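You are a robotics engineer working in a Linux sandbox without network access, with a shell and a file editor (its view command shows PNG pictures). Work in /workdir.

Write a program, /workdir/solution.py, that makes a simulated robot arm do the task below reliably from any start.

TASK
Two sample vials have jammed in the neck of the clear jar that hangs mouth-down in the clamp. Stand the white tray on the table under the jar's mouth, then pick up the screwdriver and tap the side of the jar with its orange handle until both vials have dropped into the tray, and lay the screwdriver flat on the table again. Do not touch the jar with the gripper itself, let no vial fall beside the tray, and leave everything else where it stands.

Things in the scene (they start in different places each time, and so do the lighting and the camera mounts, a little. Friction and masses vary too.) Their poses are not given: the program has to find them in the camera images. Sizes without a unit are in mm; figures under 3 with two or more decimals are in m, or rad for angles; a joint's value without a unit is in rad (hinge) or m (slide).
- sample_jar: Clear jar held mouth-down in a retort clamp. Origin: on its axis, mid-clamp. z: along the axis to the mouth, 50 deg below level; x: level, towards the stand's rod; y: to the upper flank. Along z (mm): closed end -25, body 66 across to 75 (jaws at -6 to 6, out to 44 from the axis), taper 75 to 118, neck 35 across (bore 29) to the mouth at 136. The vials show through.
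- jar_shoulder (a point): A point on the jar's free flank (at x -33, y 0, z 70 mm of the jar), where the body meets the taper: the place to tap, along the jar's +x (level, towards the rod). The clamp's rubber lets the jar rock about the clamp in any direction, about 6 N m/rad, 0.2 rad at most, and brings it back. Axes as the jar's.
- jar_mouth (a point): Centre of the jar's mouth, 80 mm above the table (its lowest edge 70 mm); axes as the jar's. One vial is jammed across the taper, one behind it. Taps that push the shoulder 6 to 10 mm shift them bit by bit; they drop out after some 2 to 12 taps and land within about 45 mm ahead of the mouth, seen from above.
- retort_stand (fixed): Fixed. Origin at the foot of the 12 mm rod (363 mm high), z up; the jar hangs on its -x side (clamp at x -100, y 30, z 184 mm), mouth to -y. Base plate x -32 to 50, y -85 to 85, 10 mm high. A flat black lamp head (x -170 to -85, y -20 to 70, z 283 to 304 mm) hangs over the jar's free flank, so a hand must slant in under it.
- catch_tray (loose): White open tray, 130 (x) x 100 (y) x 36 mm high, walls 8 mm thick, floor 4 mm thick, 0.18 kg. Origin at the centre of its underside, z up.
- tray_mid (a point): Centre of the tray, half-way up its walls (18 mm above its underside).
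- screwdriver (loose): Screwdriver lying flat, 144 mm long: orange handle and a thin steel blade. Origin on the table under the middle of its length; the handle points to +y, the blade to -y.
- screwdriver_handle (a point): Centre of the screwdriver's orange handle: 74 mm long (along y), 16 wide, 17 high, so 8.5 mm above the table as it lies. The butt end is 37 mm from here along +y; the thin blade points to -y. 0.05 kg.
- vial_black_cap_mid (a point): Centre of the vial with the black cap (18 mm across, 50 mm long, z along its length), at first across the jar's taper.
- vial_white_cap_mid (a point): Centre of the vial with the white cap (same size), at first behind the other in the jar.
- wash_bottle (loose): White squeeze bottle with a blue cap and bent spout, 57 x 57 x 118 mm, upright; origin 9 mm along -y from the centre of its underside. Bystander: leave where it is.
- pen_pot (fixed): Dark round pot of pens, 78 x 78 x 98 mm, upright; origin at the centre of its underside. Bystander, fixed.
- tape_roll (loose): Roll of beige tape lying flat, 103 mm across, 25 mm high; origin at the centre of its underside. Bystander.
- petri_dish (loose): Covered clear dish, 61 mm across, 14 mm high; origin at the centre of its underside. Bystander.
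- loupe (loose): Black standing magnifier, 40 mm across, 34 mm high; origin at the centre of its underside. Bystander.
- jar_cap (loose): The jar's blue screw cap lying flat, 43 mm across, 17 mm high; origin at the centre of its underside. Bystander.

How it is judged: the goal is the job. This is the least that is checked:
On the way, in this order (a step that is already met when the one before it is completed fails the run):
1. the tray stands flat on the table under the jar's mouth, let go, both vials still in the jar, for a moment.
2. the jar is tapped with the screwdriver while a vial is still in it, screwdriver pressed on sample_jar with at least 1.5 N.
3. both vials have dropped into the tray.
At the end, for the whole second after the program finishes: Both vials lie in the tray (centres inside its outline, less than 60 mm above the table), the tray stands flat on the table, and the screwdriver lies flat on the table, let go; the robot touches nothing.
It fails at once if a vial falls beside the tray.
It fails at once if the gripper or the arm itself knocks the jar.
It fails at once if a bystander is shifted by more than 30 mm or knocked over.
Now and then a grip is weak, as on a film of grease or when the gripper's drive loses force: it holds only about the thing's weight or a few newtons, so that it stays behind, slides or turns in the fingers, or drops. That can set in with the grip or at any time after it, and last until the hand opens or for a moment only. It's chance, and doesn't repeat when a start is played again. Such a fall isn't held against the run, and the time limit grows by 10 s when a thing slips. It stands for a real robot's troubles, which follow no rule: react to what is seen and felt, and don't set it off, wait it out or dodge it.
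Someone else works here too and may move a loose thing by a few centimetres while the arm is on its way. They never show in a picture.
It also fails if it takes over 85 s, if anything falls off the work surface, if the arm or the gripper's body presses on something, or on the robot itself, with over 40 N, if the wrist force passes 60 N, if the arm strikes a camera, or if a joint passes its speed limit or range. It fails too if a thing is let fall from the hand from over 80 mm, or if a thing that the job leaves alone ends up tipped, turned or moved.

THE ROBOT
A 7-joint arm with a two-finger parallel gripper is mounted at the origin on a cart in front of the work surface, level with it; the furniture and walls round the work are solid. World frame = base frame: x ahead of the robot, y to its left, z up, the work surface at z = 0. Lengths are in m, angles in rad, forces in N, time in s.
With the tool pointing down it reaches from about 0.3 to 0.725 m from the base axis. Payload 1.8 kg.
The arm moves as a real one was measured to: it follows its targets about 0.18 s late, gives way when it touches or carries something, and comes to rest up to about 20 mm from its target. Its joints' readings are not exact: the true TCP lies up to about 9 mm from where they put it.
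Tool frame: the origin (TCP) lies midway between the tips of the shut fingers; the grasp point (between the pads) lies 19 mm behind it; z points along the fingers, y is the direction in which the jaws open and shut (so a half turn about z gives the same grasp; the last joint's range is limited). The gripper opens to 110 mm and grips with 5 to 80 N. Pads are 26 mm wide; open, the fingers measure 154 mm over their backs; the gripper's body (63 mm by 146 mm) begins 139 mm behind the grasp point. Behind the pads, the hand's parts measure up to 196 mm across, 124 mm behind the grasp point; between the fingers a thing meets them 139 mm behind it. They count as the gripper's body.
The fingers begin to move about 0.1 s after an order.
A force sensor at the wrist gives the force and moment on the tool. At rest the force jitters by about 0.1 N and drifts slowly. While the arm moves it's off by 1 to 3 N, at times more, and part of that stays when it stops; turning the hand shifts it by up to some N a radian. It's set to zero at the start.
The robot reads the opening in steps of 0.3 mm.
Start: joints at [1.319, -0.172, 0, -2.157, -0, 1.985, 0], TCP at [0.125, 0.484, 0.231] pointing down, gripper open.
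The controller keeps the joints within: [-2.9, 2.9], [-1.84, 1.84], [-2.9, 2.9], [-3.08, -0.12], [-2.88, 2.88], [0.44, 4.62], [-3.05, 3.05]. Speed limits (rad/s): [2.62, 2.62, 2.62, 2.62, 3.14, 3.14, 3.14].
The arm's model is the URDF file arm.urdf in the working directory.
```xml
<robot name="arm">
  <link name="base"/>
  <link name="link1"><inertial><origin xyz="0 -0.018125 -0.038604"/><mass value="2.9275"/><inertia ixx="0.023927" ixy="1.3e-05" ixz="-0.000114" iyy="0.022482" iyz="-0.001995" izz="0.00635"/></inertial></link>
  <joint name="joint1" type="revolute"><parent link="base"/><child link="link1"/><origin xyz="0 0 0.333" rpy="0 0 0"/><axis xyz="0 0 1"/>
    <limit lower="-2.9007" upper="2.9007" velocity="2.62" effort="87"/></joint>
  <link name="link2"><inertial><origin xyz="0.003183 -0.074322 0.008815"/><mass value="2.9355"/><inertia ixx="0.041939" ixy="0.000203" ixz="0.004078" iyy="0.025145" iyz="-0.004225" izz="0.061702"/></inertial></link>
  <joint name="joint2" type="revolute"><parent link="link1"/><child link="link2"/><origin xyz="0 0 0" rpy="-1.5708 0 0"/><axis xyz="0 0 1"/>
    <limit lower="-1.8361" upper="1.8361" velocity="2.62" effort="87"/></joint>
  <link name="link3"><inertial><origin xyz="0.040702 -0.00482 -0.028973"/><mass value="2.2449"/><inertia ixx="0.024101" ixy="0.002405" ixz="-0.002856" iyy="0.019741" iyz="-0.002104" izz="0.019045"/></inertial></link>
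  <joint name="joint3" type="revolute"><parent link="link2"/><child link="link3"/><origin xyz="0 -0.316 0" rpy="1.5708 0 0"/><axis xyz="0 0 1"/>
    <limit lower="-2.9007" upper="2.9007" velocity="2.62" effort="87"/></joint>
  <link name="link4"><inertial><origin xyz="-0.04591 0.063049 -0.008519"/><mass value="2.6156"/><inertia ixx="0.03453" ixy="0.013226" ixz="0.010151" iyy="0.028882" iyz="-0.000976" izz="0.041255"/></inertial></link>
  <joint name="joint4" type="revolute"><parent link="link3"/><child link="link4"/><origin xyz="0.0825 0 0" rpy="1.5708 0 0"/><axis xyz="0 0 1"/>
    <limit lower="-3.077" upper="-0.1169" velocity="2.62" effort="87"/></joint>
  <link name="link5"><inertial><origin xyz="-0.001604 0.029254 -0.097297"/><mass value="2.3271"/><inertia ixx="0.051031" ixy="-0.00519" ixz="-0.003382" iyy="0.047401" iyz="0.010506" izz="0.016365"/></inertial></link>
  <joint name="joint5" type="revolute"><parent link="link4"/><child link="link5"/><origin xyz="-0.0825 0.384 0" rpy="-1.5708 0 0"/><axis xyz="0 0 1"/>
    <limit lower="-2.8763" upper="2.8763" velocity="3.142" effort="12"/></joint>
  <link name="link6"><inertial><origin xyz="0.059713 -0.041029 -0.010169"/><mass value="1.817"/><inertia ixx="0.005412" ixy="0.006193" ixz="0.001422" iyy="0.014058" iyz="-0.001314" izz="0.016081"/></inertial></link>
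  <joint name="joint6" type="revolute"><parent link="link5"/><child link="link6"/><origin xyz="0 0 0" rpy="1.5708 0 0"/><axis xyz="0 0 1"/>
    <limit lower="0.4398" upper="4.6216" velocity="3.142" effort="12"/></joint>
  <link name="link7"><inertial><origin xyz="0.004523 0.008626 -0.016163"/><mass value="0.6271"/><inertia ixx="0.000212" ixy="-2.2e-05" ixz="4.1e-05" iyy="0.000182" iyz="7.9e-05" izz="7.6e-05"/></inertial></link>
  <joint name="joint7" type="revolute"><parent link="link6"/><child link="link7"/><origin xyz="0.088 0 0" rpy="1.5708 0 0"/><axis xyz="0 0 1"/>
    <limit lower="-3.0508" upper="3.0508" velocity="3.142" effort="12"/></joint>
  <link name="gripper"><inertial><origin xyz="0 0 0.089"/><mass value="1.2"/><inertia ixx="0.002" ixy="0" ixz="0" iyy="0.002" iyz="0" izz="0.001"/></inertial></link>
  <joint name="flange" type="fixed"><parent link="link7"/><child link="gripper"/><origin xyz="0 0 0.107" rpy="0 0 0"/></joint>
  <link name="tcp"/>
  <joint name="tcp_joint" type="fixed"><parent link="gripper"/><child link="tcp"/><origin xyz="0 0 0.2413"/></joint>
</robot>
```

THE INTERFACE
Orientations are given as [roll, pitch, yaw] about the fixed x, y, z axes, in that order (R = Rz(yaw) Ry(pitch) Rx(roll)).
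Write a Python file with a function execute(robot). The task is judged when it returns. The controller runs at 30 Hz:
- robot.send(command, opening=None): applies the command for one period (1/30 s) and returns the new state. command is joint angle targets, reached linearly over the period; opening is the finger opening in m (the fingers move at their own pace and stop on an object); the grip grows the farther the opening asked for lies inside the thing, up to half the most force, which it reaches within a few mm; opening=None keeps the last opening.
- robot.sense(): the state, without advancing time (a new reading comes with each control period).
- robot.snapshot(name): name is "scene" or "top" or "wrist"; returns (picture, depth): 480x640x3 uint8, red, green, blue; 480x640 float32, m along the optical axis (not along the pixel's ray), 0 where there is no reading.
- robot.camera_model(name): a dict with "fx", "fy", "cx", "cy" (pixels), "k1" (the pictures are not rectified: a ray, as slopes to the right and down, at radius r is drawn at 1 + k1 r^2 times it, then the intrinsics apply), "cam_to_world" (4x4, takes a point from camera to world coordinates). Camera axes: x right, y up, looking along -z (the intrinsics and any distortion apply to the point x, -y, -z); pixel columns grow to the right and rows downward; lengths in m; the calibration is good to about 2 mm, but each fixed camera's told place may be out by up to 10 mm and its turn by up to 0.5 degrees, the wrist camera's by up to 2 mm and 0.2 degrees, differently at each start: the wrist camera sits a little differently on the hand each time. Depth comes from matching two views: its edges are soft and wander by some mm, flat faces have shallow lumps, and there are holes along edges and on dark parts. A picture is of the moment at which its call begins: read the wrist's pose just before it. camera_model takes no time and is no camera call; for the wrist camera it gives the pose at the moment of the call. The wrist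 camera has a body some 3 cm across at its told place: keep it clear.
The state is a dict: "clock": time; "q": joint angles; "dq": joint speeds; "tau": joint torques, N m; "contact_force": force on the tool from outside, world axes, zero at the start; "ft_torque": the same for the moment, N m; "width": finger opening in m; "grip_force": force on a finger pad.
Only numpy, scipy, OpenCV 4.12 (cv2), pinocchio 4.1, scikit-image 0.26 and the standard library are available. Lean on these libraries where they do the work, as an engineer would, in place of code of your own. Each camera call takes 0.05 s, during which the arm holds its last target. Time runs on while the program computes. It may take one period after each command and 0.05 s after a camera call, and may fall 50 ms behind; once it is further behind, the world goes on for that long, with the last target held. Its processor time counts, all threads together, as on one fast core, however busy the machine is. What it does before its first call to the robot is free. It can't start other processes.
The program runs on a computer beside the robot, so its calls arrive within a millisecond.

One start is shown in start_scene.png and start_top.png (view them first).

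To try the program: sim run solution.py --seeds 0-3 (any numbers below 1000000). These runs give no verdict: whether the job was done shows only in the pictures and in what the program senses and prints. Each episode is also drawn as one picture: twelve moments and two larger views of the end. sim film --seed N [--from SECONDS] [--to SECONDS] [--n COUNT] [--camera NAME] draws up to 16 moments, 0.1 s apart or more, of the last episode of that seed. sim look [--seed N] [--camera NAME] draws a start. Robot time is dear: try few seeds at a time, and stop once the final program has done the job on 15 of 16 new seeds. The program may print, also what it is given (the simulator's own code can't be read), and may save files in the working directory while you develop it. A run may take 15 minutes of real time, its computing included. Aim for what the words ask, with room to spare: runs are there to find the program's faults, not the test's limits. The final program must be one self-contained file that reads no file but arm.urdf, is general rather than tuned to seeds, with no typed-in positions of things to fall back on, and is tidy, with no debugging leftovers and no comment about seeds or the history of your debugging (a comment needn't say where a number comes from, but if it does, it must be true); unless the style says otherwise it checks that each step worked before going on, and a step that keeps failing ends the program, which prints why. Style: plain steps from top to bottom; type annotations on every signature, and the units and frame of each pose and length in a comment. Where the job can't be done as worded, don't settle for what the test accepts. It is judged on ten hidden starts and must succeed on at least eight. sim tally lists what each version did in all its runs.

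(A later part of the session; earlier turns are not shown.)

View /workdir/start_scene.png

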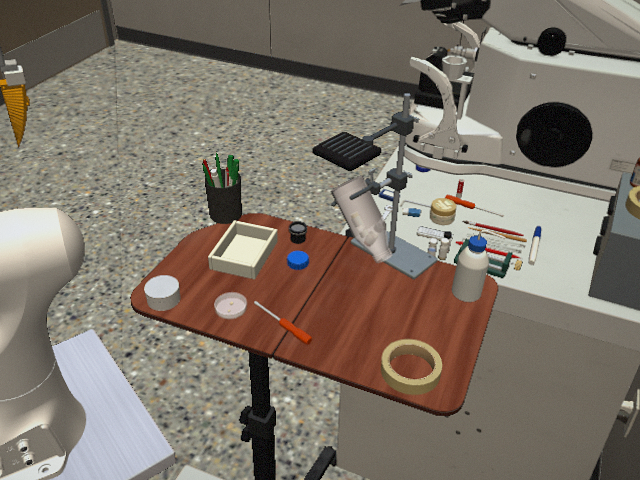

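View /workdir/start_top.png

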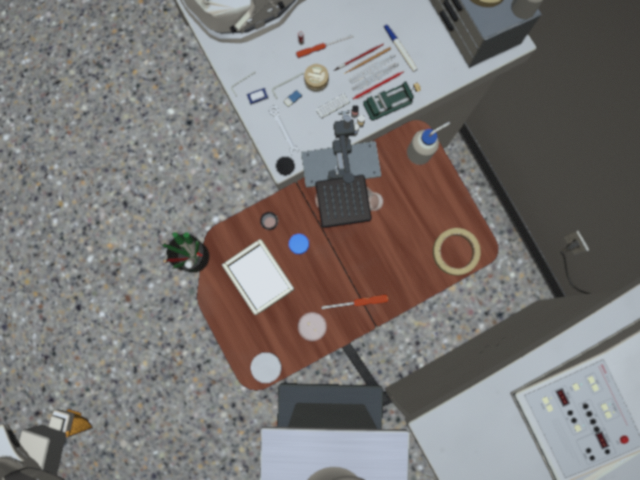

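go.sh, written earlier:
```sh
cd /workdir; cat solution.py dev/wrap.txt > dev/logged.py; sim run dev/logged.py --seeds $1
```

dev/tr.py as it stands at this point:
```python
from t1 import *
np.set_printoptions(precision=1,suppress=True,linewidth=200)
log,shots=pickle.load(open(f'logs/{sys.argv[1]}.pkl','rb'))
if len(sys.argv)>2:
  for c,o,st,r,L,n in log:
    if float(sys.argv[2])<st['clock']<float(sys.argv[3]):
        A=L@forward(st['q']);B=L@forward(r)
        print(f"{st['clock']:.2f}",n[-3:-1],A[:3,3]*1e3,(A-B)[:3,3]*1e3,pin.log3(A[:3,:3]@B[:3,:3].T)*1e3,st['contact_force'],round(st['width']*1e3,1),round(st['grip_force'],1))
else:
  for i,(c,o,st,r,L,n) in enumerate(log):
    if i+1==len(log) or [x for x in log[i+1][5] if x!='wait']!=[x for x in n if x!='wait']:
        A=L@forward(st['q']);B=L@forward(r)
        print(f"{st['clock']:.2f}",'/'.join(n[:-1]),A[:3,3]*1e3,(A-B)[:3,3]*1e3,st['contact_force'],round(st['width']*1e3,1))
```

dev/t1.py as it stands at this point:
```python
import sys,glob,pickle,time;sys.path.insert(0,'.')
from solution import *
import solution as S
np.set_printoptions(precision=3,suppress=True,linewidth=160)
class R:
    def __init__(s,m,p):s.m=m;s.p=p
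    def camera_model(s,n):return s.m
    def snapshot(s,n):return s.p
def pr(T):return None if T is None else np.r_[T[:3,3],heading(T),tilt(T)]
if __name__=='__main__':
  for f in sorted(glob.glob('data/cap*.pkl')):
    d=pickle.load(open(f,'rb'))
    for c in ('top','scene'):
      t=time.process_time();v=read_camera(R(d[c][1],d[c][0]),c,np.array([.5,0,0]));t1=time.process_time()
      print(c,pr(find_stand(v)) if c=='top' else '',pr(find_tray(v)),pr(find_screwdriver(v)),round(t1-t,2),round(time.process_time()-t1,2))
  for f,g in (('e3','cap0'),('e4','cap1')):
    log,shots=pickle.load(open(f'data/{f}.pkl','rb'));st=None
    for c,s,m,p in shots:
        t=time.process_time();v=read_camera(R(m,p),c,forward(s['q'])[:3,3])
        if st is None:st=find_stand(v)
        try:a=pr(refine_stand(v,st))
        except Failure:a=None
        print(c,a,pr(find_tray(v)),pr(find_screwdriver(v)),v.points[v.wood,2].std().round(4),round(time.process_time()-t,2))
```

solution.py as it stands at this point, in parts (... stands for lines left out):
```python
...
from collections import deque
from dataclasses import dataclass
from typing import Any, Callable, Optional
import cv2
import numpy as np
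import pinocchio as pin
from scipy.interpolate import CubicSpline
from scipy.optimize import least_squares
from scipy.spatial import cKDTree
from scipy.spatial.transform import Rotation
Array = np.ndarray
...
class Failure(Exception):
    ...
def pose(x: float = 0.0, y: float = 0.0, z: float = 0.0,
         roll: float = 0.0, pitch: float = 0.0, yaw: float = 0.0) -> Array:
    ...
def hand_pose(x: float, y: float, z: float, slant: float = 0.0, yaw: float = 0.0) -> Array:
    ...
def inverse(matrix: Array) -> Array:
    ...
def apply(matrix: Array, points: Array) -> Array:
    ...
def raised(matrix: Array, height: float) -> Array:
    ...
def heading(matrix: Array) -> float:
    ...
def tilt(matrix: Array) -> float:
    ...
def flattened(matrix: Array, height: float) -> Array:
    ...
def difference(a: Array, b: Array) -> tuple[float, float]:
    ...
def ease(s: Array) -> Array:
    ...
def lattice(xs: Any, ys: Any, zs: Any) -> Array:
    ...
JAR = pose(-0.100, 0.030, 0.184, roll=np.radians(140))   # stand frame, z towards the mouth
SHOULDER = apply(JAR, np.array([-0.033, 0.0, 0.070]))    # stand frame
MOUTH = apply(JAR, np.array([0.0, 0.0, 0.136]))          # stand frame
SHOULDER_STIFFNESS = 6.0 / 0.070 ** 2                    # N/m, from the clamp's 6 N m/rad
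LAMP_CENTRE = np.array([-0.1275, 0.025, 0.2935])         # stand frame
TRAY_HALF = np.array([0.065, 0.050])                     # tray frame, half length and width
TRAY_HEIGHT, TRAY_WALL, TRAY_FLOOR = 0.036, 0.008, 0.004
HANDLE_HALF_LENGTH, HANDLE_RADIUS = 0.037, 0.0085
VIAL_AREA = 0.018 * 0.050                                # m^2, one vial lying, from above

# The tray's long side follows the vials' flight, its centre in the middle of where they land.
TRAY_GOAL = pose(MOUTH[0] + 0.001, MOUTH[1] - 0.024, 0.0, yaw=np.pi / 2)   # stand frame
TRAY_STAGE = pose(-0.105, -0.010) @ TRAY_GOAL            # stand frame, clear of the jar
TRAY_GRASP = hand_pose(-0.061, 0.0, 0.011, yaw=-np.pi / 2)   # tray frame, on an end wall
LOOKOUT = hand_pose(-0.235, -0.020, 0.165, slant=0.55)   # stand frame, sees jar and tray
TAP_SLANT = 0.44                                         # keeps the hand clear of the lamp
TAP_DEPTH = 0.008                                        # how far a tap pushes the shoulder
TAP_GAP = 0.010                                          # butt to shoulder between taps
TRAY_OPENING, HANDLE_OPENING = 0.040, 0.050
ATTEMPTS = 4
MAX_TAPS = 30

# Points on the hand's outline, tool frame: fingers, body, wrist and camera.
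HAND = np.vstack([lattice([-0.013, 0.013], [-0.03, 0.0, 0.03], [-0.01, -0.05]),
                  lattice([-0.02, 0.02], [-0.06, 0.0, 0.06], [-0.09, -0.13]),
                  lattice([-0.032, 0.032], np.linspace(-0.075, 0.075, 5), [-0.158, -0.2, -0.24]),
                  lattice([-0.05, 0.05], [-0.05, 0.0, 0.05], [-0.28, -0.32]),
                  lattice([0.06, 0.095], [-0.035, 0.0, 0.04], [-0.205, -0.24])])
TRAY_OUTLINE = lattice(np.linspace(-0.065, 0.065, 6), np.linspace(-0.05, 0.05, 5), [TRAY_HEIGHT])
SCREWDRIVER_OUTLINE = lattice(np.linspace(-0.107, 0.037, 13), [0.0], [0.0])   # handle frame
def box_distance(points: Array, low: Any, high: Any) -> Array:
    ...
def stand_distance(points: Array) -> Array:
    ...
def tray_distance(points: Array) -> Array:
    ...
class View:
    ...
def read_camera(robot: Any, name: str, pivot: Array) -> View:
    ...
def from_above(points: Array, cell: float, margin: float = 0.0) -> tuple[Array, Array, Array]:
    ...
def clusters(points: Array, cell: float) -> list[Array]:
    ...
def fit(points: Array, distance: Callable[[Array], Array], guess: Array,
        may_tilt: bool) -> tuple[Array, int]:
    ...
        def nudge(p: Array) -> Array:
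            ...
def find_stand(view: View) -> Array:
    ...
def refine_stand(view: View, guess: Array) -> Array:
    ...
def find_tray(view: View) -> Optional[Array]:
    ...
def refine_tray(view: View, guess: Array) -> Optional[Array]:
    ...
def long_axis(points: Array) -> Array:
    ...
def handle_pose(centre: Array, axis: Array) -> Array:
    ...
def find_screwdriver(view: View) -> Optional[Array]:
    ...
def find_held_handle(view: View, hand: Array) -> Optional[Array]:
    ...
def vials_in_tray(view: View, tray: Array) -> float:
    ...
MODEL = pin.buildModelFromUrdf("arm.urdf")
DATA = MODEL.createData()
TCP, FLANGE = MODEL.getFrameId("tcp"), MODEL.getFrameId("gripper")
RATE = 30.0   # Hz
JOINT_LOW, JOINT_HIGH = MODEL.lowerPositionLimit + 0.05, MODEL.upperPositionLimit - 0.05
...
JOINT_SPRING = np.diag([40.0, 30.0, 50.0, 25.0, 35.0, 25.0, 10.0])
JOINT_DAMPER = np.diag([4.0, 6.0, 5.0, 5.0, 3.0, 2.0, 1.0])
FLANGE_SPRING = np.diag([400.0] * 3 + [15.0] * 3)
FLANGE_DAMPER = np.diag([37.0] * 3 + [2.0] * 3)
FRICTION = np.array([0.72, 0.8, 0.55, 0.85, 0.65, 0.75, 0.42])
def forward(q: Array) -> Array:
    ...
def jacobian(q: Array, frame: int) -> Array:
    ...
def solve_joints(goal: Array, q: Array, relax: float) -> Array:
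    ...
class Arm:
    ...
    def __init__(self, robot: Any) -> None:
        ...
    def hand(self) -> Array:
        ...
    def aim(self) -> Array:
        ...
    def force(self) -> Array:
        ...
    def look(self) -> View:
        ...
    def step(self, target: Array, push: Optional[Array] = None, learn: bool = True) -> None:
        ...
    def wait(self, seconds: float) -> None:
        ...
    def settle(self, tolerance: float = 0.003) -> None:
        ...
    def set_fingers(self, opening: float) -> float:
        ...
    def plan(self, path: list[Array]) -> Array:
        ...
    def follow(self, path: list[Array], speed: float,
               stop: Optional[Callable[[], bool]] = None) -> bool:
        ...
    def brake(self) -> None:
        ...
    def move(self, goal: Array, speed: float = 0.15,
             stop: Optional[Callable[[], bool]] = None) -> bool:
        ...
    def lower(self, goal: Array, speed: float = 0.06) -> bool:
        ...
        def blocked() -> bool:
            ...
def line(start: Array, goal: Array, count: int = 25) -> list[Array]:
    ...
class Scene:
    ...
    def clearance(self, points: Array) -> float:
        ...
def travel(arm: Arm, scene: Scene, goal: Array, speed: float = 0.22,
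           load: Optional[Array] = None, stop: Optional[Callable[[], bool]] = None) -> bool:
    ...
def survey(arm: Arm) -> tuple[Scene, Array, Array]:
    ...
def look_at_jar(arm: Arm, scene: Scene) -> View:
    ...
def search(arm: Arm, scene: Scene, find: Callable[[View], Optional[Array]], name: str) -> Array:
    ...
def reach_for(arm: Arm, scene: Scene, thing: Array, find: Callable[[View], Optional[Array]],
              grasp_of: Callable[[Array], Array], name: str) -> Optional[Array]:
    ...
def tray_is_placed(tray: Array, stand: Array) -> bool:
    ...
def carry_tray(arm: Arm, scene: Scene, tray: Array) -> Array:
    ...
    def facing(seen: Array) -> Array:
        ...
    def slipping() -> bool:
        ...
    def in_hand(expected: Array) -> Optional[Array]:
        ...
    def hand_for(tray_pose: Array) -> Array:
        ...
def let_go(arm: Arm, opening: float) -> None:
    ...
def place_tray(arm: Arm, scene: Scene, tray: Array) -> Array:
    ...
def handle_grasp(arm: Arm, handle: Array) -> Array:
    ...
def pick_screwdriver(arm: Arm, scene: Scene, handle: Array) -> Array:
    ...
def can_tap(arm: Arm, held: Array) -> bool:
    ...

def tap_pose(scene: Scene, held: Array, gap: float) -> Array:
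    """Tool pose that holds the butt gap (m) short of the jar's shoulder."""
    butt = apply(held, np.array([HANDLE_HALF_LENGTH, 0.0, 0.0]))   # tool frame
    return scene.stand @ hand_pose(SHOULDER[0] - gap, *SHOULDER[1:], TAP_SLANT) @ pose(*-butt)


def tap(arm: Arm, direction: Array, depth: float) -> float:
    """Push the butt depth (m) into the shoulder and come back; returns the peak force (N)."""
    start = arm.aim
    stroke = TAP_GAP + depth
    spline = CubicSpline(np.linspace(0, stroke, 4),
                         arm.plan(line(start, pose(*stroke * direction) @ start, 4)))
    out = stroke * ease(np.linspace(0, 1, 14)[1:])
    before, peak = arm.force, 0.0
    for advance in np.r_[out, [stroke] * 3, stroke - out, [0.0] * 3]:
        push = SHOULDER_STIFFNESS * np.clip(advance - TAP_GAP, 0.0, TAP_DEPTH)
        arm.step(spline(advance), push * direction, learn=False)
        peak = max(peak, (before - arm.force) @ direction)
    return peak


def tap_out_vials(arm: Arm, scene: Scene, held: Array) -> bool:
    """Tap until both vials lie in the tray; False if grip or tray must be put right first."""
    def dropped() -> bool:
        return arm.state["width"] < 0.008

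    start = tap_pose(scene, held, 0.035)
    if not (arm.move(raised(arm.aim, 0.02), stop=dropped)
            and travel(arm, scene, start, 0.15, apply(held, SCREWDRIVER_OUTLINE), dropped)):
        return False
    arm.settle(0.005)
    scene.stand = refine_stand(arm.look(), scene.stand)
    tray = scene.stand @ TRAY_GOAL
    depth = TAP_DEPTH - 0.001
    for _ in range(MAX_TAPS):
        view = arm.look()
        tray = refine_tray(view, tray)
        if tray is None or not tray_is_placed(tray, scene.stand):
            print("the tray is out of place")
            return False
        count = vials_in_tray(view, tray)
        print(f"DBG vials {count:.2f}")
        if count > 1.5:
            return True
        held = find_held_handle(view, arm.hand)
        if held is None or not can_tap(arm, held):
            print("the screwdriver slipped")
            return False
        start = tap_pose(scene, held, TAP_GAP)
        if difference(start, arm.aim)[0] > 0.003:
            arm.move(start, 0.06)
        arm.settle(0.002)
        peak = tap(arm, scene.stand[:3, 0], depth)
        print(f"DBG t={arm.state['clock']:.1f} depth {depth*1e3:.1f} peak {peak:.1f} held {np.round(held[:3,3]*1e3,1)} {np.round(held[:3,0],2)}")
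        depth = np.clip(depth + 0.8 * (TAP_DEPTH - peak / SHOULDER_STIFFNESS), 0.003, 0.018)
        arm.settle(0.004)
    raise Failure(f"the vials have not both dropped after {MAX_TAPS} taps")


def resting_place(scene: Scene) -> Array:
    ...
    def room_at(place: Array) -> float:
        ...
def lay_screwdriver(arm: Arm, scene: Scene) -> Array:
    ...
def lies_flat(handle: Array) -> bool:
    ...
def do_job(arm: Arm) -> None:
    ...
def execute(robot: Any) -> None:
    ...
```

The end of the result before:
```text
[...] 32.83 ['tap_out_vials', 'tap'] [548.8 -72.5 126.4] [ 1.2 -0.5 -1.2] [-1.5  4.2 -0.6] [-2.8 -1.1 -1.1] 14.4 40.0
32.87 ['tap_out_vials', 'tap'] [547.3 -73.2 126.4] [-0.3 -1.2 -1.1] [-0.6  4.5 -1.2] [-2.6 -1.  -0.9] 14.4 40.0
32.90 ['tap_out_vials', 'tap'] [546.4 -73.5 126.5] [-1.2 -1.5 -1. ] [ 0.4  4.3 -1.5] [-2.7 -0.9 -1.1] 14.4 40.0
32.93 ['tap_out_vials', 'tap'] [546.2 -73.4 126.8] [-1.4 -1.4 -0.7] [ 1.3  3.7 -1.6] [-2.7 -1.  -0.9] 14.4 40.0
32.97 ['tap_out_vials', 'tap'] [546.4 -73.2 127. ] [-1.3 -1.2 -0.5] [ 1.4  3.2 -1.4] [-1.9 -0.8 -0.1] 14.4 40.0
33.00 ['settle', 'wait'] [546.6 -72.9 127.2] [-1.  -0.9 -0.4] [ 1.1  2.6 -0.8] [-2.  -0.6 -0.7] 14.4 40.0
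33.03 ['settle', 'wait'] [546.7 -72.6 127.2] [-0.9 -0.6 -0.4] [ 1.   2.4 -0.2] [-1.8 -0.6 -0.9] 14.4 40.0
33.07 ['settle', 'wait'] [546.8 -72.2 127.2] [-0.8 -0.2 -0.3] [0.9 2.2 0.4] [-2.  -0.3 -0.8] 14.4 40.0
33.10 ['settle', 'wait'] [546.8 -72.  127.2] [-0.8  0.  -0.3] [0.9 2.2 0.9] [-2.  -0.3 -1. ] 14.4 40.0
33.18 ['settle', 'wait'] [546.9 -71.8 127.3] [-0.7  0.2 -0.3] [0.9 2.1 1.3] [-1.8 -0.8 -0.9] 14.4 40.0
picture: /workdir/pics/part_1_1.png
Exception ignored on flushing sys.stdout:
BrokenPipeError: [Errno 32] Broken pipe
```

```bash
cd /workdir; cat > dev/v4.py <<'E'
from t1 import *
log,shots=pickle.load(open(f'logs/{sys.argv[1]}.pkl','rb'))
print([(i,round(s[1]['clock'],1)) for i,s in enumerate(shots)])
ims=[]
for i in map(int,sys.argv[2:]):
    im=shots[i][3][0][80:260,190:450,::-1].astype(float)
    im=cv2.resize(np.clip((im-70)*1.6,0,255).astype(np.uint8),None,fx=2.4,fy=2.4,interpolation=cv2.INTER_CUBIC);cv2.putText(im,f"{shots[i][1]['clock']:.1f}",(5,20),0,.7,(0,255,0),2);ims.append(im)
while len(ims)%3:ims.append(ims[0]*0)
cv2.imwrite('m1.png',np.vstack([np.hstack(ims[i:i+3]) for i in range(0,len(ims),3)]))
E
python dev/v4.py 0 11 12 13 14 16 19
```

View /workdir/m1.png

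```text
[(0, 0.0), (1, 2.9), (2, 6.7), (3, 7.3), (4, 9.8), (5, 13.7), (6, 19.7), (7, 19.8), (8, 22.8), (9, 23.4), (10, 26.0), (11, 29.6), (12, 29.7), (13, 31.7), (14, 33.1), (15, 34.5), (16, 35.9), (17, 37.2), (18, 38.6), (19, 40.0)]
```

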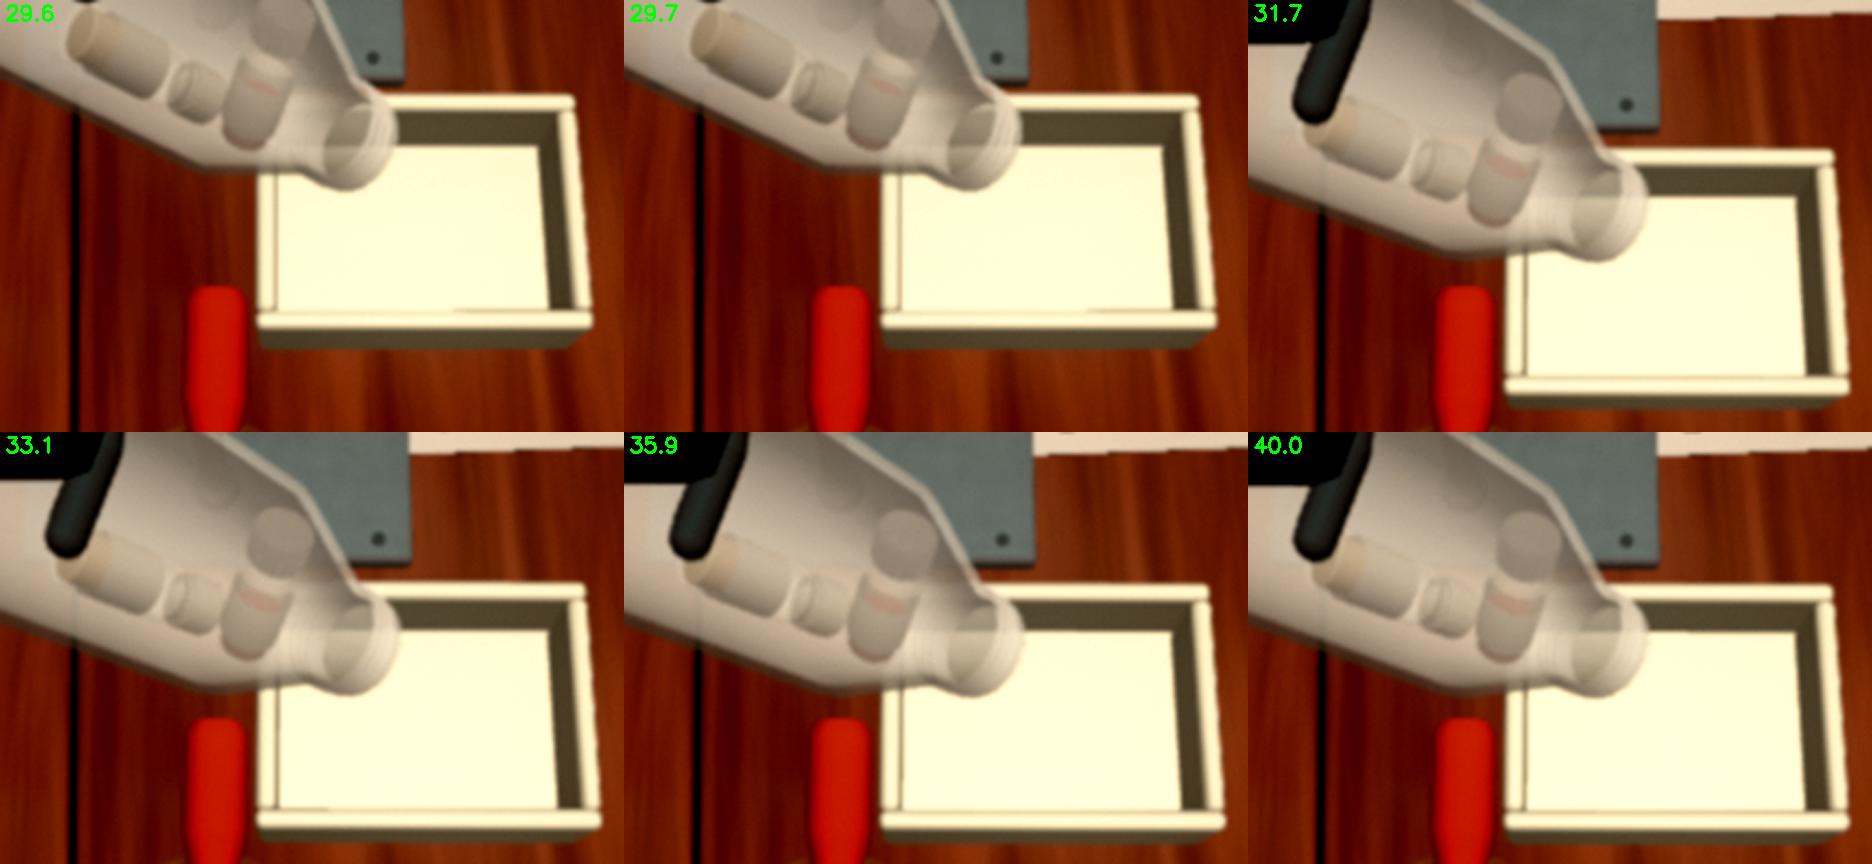

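View /workdir/pics/part_1_1.png

```bash
cd /workdir; sim film --seed 1 --from 32.0 --to 32.5 --n 2 --camera wrist; sim film --seed 1 --from 32.0 --to 71.8 --n 2 --camera wrist; python -c "
import cv2,numpy as np
a=[cv2.imread(f'pics/part_{i}_1.png') for i in (2,3)];print(a[0].shape);cv2.imwrite('m1.png',cv2.resize(np.vstack(a),None,fx=1.5,fy=1.5,interpolation=cv2.INTER_CUBIC))"
```

View /workdir/m1.png

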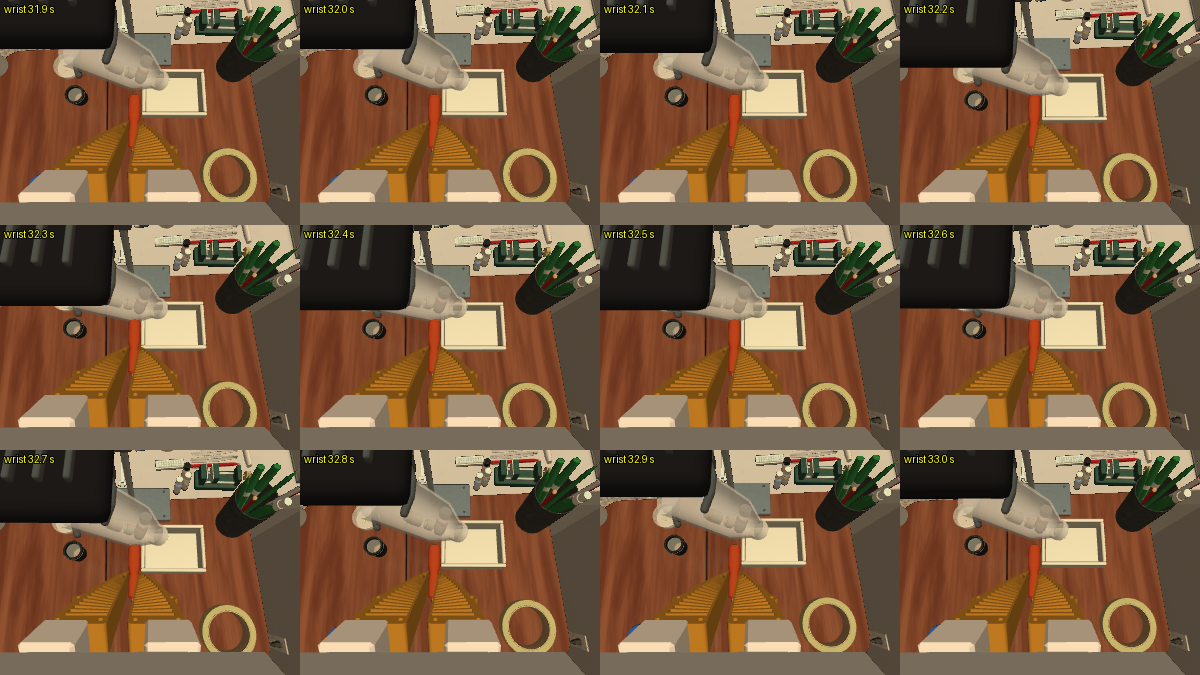

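```text
picture: /workdir/pics/part_2_1.png
picture: /workdir/pics/part_3_1.png
(450, 1200, 3)
```

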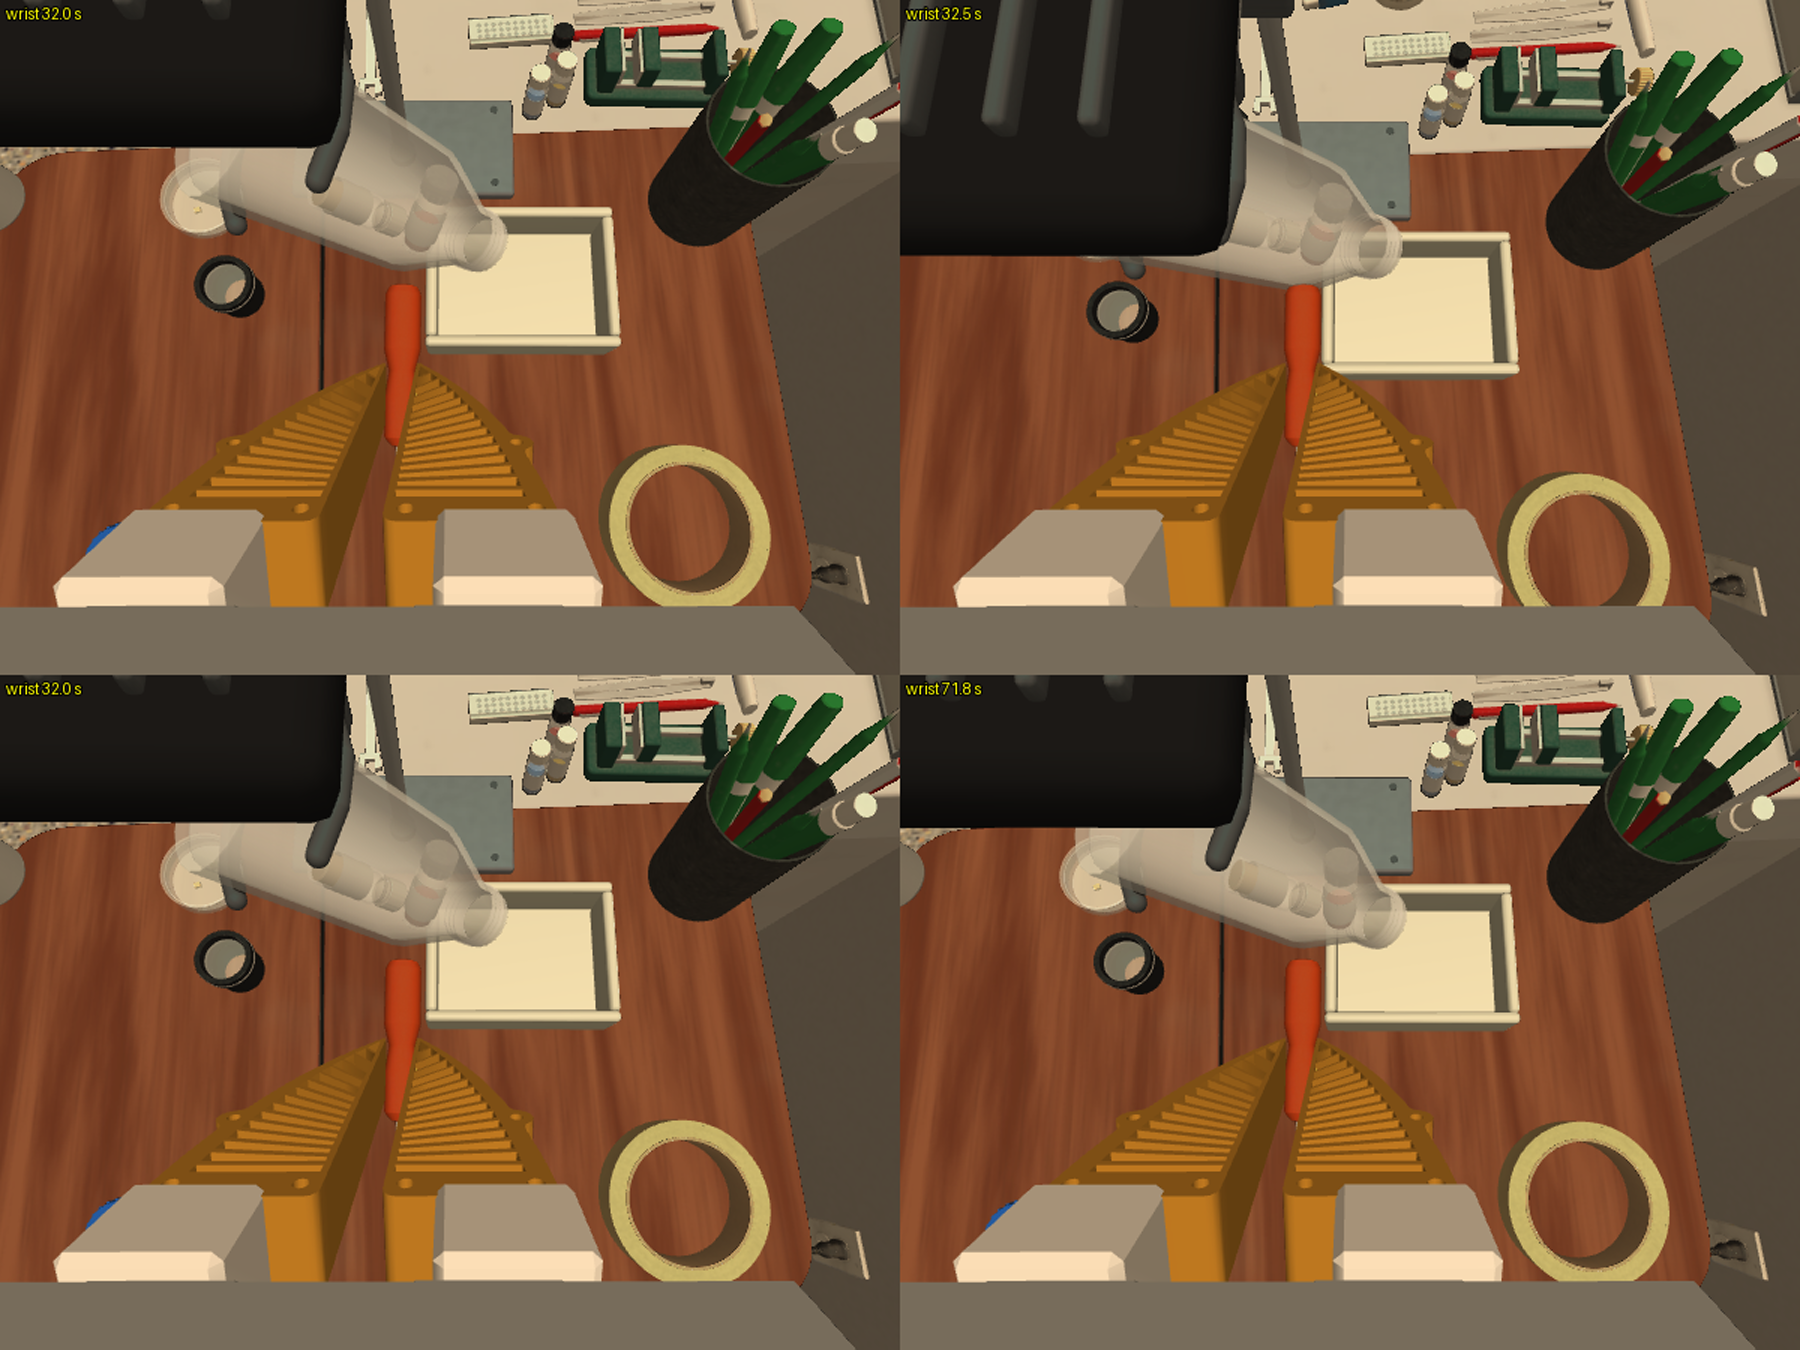

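```bash
cd /workdir; python - <<'E'
s=open('solution.py').read()
a=s.index('def tap(arm');b=s.index('def tap_out_vials')
s=s[:a]+'''def tap(arm: Arm, direction: Array, stroke: float) -> tuple[float, float]:
    """Swing the hand stroke (m) along direction and back.

    Returns how far it really went (m) and the peak force against it (N).
    """
    start = arm.aim
    spline = CubicSpline(np.linspace(0, stroke, 4),
                         arm.plan(line(start, pose(*stroke * direction) @ start, 4)))
    swing = stroke * np.sin(np.linspace(0, np.pi, round(TAP_TIME * RATE) + 1)[1:]) ** 2
    before, reached, peak = arm.force, 0.0, 0.0
    for advance in np.r_[swing, np.zeros(4)]:
        push = SHOULDER_STIFFNESS * np.clip(advance - stroke + TAP_DEPTH, 0.0, TAP_DEPTH)
        arm.step(spline(advance), push * direction, learn=False)
        reached = max(reached, (arm.hand - start)[:3, 3] @ direction)
        peak = max(peak, (before - arm.force) @ direction)
    return reached, peak


'''+s[b:]
s=s.replace("    depth = TAP_DEPTH - 0.001\n","    stroke = TAP_GAP + TAP_DEPTH / 2\n")
s=s.replace("peak = tap(arm, scene.stand[:3, 0], depth)","gap = TAP_GAP + (start - arm.aim)[:3, 3] @ scene.stand[:3, 0]\n        reached, peak = tap(arm, scene.stand[:3, 0], stroke + gap - TAP_GAP)")
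s=s.replace("depth {depth*1e3:.1f}","stroke {stroke*1e3:.1f} depth {(reached-gap)*1e3:.1f}")
s=s.replace("depth = np.clip(depth + 0.8 * (TAP_DEPTH - peak / SHOULDER_STIFFNESS), 0.003, 0.018)","stroke = np.clip(stroke + 0.7 * (gap + TAP_DEPTH - reached), TAP_GAP, TAP_GAP + 2 * TAP_DEPTH)")
s=s.replace("TAP_GAP = 0.010 ","TAP_TIME = 0.47                                          # s, out and back\nTAP_GAP = 0.025 ").replace("TAP_DEPTH = 0.008 ","TAP_DEPTH = 0.0085").replace("MAX_TAPS = 30","MAX_TAPS = 20")
s=s.replace("start = tap_pose(scene, held, 0.035)","start = tap_pose(scene, held, TAP_GAP + 0.01)")
open('solution.py','w').write(s)
w=open('dev/wrap.txt').read()
w=w.replace("    pickle.dump((log,shots),open(f'logs/{n}.pkl','wb'))","    os.mkdir(f'logs/{n}')\n    pickle.dump(log,open(f'logs/{n}/log.pkl','wb'))\n    for i,x in enumerate(shots):pickle.dump(x,open(f'logs/{n}/s{i:03d}.pkl','wb'))")
open('dev/wrap.txt','w').write(w)
t=open('dev/t1.py').read()
t=t.replace("if __name__","def load(n):return pickle.load(open(f'logs/{n}/log.pkl','rb')),[pickle.load(open(f,'rb')) for f in sorted(glob.glob(f'logs/{n}/s*.pkl'))]\ndef view(s):return read_camera(R(s[2],s[3]),s[0],forward(s[1]['q'])[:3,3])\nif __name__")
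open('dev/t1.py','w').write(t)
E
sed -i "s/^log,shots=.*/log,shots=load(sys.argv[1])/" dev/tr.py dev/v4.py; sh dev/go.sh 1
```

```text
seed 1: ran (44.74 s, 0.28 s of it while the program computed)
  peaks (forces smoothed over 0.04 s; joint_speed as a share of its limit): {'wrist_N': 7.93, 'joint_speed': 0.64}
  printed:
    DBG vials 0.37
    DBG t=30.9 stroke 29.2 depth 7.3 peak 6.2 held [ 9.8 -0.6  2.6] [0.93 0.   0.38]
    DBG vials 0.20
    DBG t=31.9 stroke 30.1 depth 8.0 peak 6.7 held [ 9.9 -0.6  3. ] [0.93 0.   0.37]
    DBG vials 0.42
    DBG t=33.0 stroke 30.4 depth 8.1 peak 7.6 held [ 9.9 -0.6  2.1] [0.91 0.   0.41]
    DBG vials 0.32
    DBG t=34.0 stroke 30.7 depth 8.4 peak 6.8 held [ 9.8 -0.6  3.6] [0.93 0.   0.36]
    DBG vials 0.43
    DBG t=35.1 stroke 30.7 depth 8.4 peak 7.4 held [ 9.9 -0.6  3.1] [0.92 0.   0.39]
    DBG vials 1.37
    DBG t=36.1 stroke 30.8 depth 8.4 peak 7.0 held [ 9.6 -0.7  3.7] [0.93 0.   0.37]
    DBG vials 2.40
    Done: both vials are in the tray and the screwdriver lies on the table.
    log 1 clock 43.3917
seed 1 drawn, picture: /workdir/pics/film_19_1.png
1 run
```

View /workdir/pics/film_19_1.png

```bash
cd /workdir; python dev/tr.py 1 33.3 34.4; python dev/tr.py 1 | tail -14; cat > dev/v5.py <<'E'
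from t1 import *
rows=[]
for a in sys.argv[1:]:
  n,idx=a.split(':');log,shots=load(n)
  for i in map(int,idx.split(',')):
    v=view(shots[i]);T=find_tray(v)
    if T is None:continue
    l=apply(inverse(T),v.points);k=(abs(l[:,0])<.08)&(abs(l[:,1])<.065);l=l[k];l=l[np.argsort(l[:,2])]
    im=np.zeros((390,480,3),np.uint8);c=cv2.applyColorMap(np.clip(l[:,2]/.06*255,0,255).astype(np.uint8)[:,None],cv2.COLORMAP_TURBO)[:,0]
    for p,cc in zip(l,c):cv2.circle(im,(int(240+p[0]*3000),int(195-p[1]*3000)),2,cc.tolist(),-1)
    cv2.putText(im,f"{n}:{i} {vials_in_tray(v,T):.2f}",(5,20),0,.7,(255,255,255),2)
    rows.append(np.vstack([im,cv2.resize(shots[i][3][0][100:280,240:480,::-1],(480,360))]))
while len(rows)%4:rows.append(rows[0]*0)
cv2.imwrite('m1.png',np.vstack([np.hstack(rows[i:i+4]) for i in range(0,len(rows),4)]))
E
python dev/v5.py 1:16,17,18,19
```

View /workdir/m1.png

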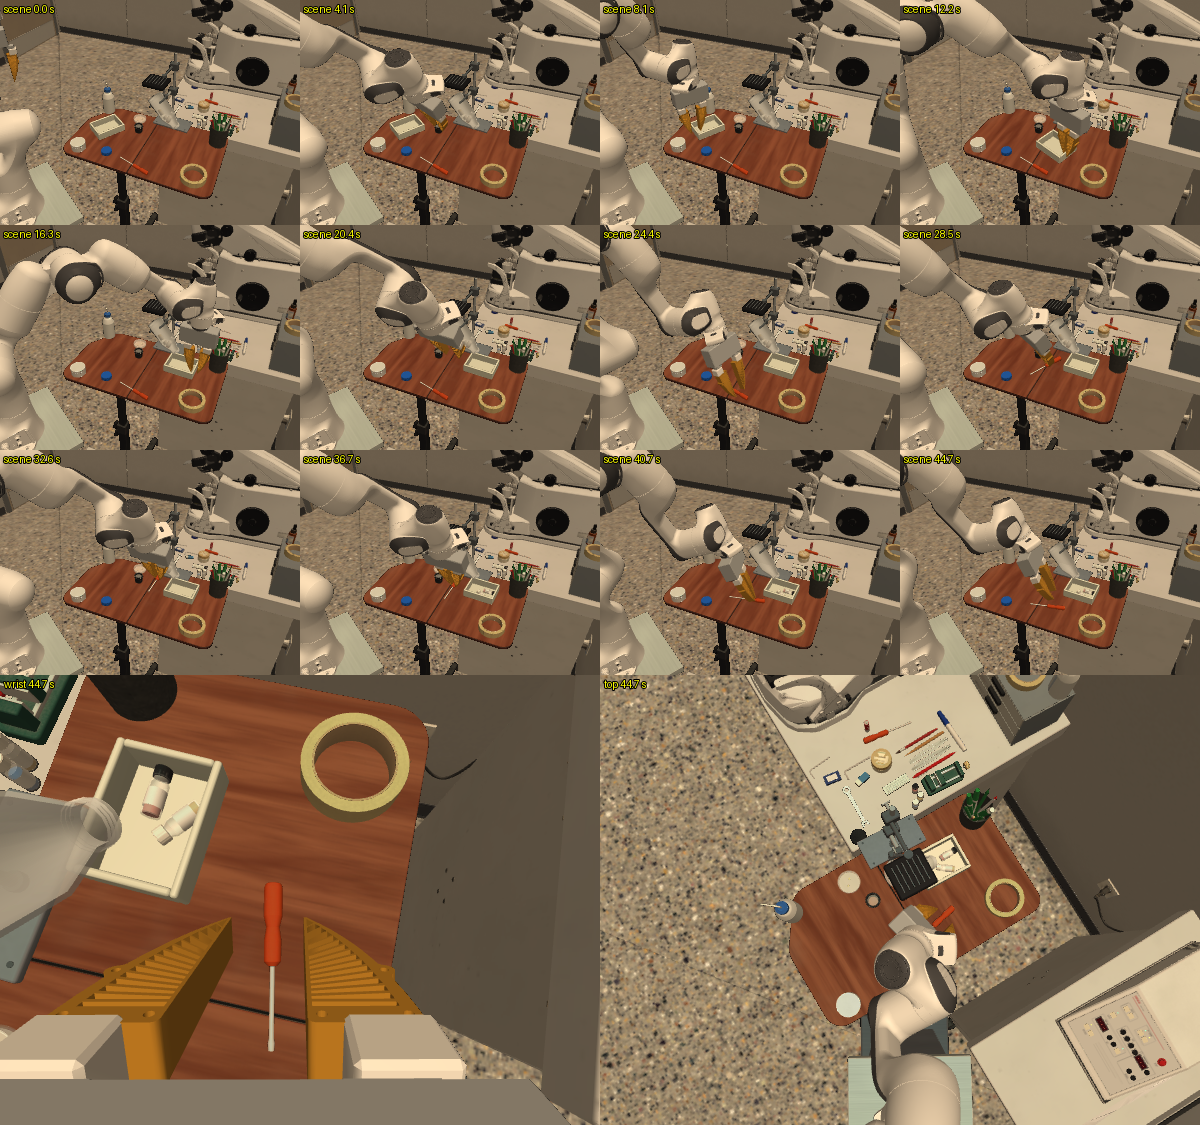

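```text
33.33 ['settle', 'wait'] [533.8 -77.1 127.2] [0.2 1.1 0.3] [ 1.8  0.1 -0.6] [-1.7 -0.6 -0.5] 14.4 40.0
33.36 ['settle', 'wait'] [533.6 -77.2 126.6] [-0.1  1.  -0.3] [ 1.2  1.4 -0.7] [-2.  -0.5 -1. ] 14.4 40.0
33.39 ['tap_out_vials', 'settle'] [533.3 -77.3 126.1] [-0.3  0.9 -0.8] [ 0.6  2.5 -0.7] [-1.9 -0.7 -1.5] 14.4 40.0
33.42 ['tap_out_vials', 'settle'] [533.2 -77.4 125.7] [-0.5  0.8 -1.2] [ 0.2  3.2 -0.7] [-1.9 -0.3 -1.3] 14.4 40.0
33.46 ['tap_out_vials', 'tap'] [533.1 -77.4 125.6] [-1.9  0.1 -1.3] [ 0.1  3.5 -0.7] [-2.1 -0.7 -1.6] 14.4 40.0
33.49 ['tap_out_vials', 'tap'] [533.1 -77.5 125.6] [-5.7 -1.7 -1.3] [ 0.   3.5 -0.7] [-1.8 -0.5 -0.7] 14.4 40.0
33.52 ['tap_out_vials', 'tap'] [533.4 -77.3 125.6] [-10.9  -4.2  -1.3] [-0.   3.4 -0.6] [-4.3 -1.2 -1.3] 14.4 40.0
33.56 ['tap_out_vials', 'tap'] [535.1 -76.3 126.1] [-15.2  -6.2  -0.9] [ 1.   2.4 -1.3] [-6.6 -2.2 -2.6] 14.4 40.0
33.59 ['tap_out_vials', 'tap'] [539.5 -74.2 127.2] [-16.3  -6.6   0.3] [ 3.1 -0.6 -2.2] [-5.7 -1.6 -1.3] 14.4 40.0
33.62 ['tap_out_vials', 'tap'] [545.8 -71.  128.6] [-13.8  -5.3   1.7] [ 5.5 -4.2 -2.4] [-3.4 -0.6 -0.6] 14.4 40.0
33.66 ['tap_out_vials', 'tap'] [552.9 -67.6 130.1] [-8.1 -2.5  3.2] [ 7.3 -8.  -1.9] [-1.5  0.5 -1. ] 14.4 40.0
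33.69 ['tap_out_vials', 'tap'] [559.7 -64.6 131.4] [0.1 1.2 4.5] [  7.5 -12.   -0.9] [-4.8 -3.9 -3. ] 14.4 40.0
33.73 ['tap_out_vials', 'tap'] [563.7 -64.4 130.8] [7.9 3.1 3.8] [  3.  -11.6  -0.8] [-7.3 -5.  -1.7] 14.4 40.0
33.76 ['tap_out_vials', 'tap'] [563.9 -65.8 128.3] [13.6  4.4  1.4] [-1.8 -7.2 -1.2] [-5.8 -1.9  1.9] 14.4 40.0
33.79 ['tap_out_vials', 'tap'] [561.4 -67.2 125.9] [17.1  5.9 -1. ] [-4.9 -2.4  0.2] [-1.6  0.4  1.1] 14.4 40.0
33.83 ['tap_out_vials', 'tap'] [556.4 -70.3 123.6] [17.6  5.4 -3.4] [-9.   3.   1.2] [ 2.2  1.6 -1.2] 14.4 40.0
33.86 ['tap_out_vials', 'tap'] [549.8 -74.5 121.4] [14.7  3.1 -5.5] [-13.    8.7   1.2] [-0.1  0.5 -1.5] 14.4 40.0
33.89 ['tap_out_vials', 'tap'] [542.6 -78.7 119.9] [ 8.9 -0.5 -7. ] [-15.7  13.3   0.3] [-2.6 -1.6 -1.8] 14.4 40.0
33.92 ['tap_out_vials', 'tap'] [536.4 -82.1 119.2] [ 2.8 -4.  -7.8] [-16.5  15.9  -1.4] [-5.  -2.5 -1.8] 14.4 40.0
33.96 ['tap_out_vials', 'tap'] [532.4 -83.7 119.4] [-1.3 -5.5 -7.5] [-14.7  16.2  -2.8] [-6.1 -3.8 -3.2] 14.4 40.0
33.99 ['tap_out_vials', 'tap'] [531.1 -83.4 120.9] [-2.5 -5.2 -6.1] [-10.7  13.5  -3.6] [-4.2 -2.7 -1.3] 14.4 40.0
34.02 ['tap_out_vials', 'tap'] [531.5 -82.2 122.8] [-2.1 -4.  -4.2] [-7.4  9.5 -2.9] [-2.3 -0.8 -1.3] 14.4 40.0
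34.06 ['settle', 'wait'] [532.2 -81.  124.6] [-1.4 -2.8 -2.3] [-5.   5.7 -1.9] [-2.1 -0.6 -0.6] 14.4 40.0
34.09 ['settle', 'wait'] [533.  -79.8 126.3] [-0.6 -1.6 -0.6] [-1.7  2.2 -2.2] [-2.4 -0.6 -0.8] 14.4 40.0
34.12 ['settle', 'wait'] [533.8 -78.6 127.8] [ 0.1 -0.4  0.8] [ 0.9 -0.9 -1.8] [-1.7 -0.8 -0.7] 14.4 40.0
34.16 ['settle', 'wait'] [534.3 -77.7 128.8] [0.7 0.5 1.9] [ 2.9 -3.1 -1.4] [-2.  -0.4 -0.6] 14.4 40.0
34.19 ['tap_out_vials', 'settle'] [534.6 -77.  129.3] [1.  1.2 2.4] [ 3.9 -4.2 -0.9] [-2.  -0.2 -0.5] 14.4 40.0
34.23 ['tap_out_vials', 'settle'] [534.7 -76.7 129.3] [1.  1.5 2.4] [ 4.  -4.2 -0.6] [-2.3 -0.1 -0.9] 14.4 40.0
34.31 ['settle', 'wait'] [534.4 -76.9 128.5] [0.7 1.3 1.5] [ 3.  -2.4 -0.5] [-2.  -0.6 -0.8] 14.4 40.0
34.34 ['settle', 'wait'] [534.1 -77.  127.9] [0.5 1.2 0.9] [ 2.4 -1.3 -0.5] [-2.4 -0.8 -1.1] 14.4 40.0
34.38 ['settle', 'wait'] [533.9 -77.1 127.3] [0.2 1.1 0.3] [ 1.7 -0.  -0.5] [-2.  -0.9 -0.8] 14.4 40.0
34.48 tap_out_vials/settle [533.2 -77.5 125.8] [-0.4  0.7 -1.2] [-1.8 -0.4 -1.2] 14.4
35.08 tap_out_vials/tap [531.6 -82.2 122.7] [-2.1 -4.  -4.2] [-2.2 -0.4 -1.3] 14.4
35.52 tap_out_vials/settle [533.3 -77.4 125.7] [-0.4  0.8 -1.2] [-1.6 -0.4 -1.1] 14.4
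36.12 tap_out_vials/tap [531.5 -82.2 122.6] [-2.1 -4.  -4.3] [-2.2 -0.6 -1. ] 14.4
36.33 tap_out_vials/settle [534.7 -76.6 129.3] [1.1 1.6 2.3] [-2.  -0.3 -0.8] 14.4
36.84 lay_screwdriver/move/follow [507.  -93.9 124.4] [ 0.4 -2.8 -2.5] [-3.7 -1.7 -1.6] 14.4
37.11 lay_screwdriver/settle [507.1 -89.7 127.1] [0.5 1.5 0.2] [-1.7 -0.1 -0.8] 14.4
40.42 lay_screwdriver/travel/follow [505.4 -85.9  47.6] [-0.1  0.1  0. ] [-3.2  1.9 -0.8] 14.4
40.56 lay_screwdriver/settle/wait [505.4 -85.9  47.7] [-0.1  0.   0.1] [-3.1  1.6 -0.8] 14.4
41.64 lay_screwdriver/lower/move/follow [505.8 -86.2   7.3] [ 0.4 -0.3 -0.3] [-3.3  2.1 -0.1] 14.4
41.77 lay_screwdriver/lower/settle/wait [505.9 -86.3   7.4] [ 0.4 -0.3 -0.2] [-3.3  2.  -0.5] 14.4
42.24 lay_screwdriver/let_go/set_fingers/wait [505.9 -86.2   7.4] [ 0.4 -0.3 -0.2] [-3.4  1.8 -0.4] 50.1
43.14 lay_screwdriver/let_go/move/follow [505.2 -86.   76.3] [-0.2 -0.1  1.3] [-3.   1.8  0.7] 50.1
43.34 lay_screwdriver/settle [504.2 -85.6  74.3] [-1.3  0.4 -0.7] [-3.3  2.  -0.7] 50.1
```

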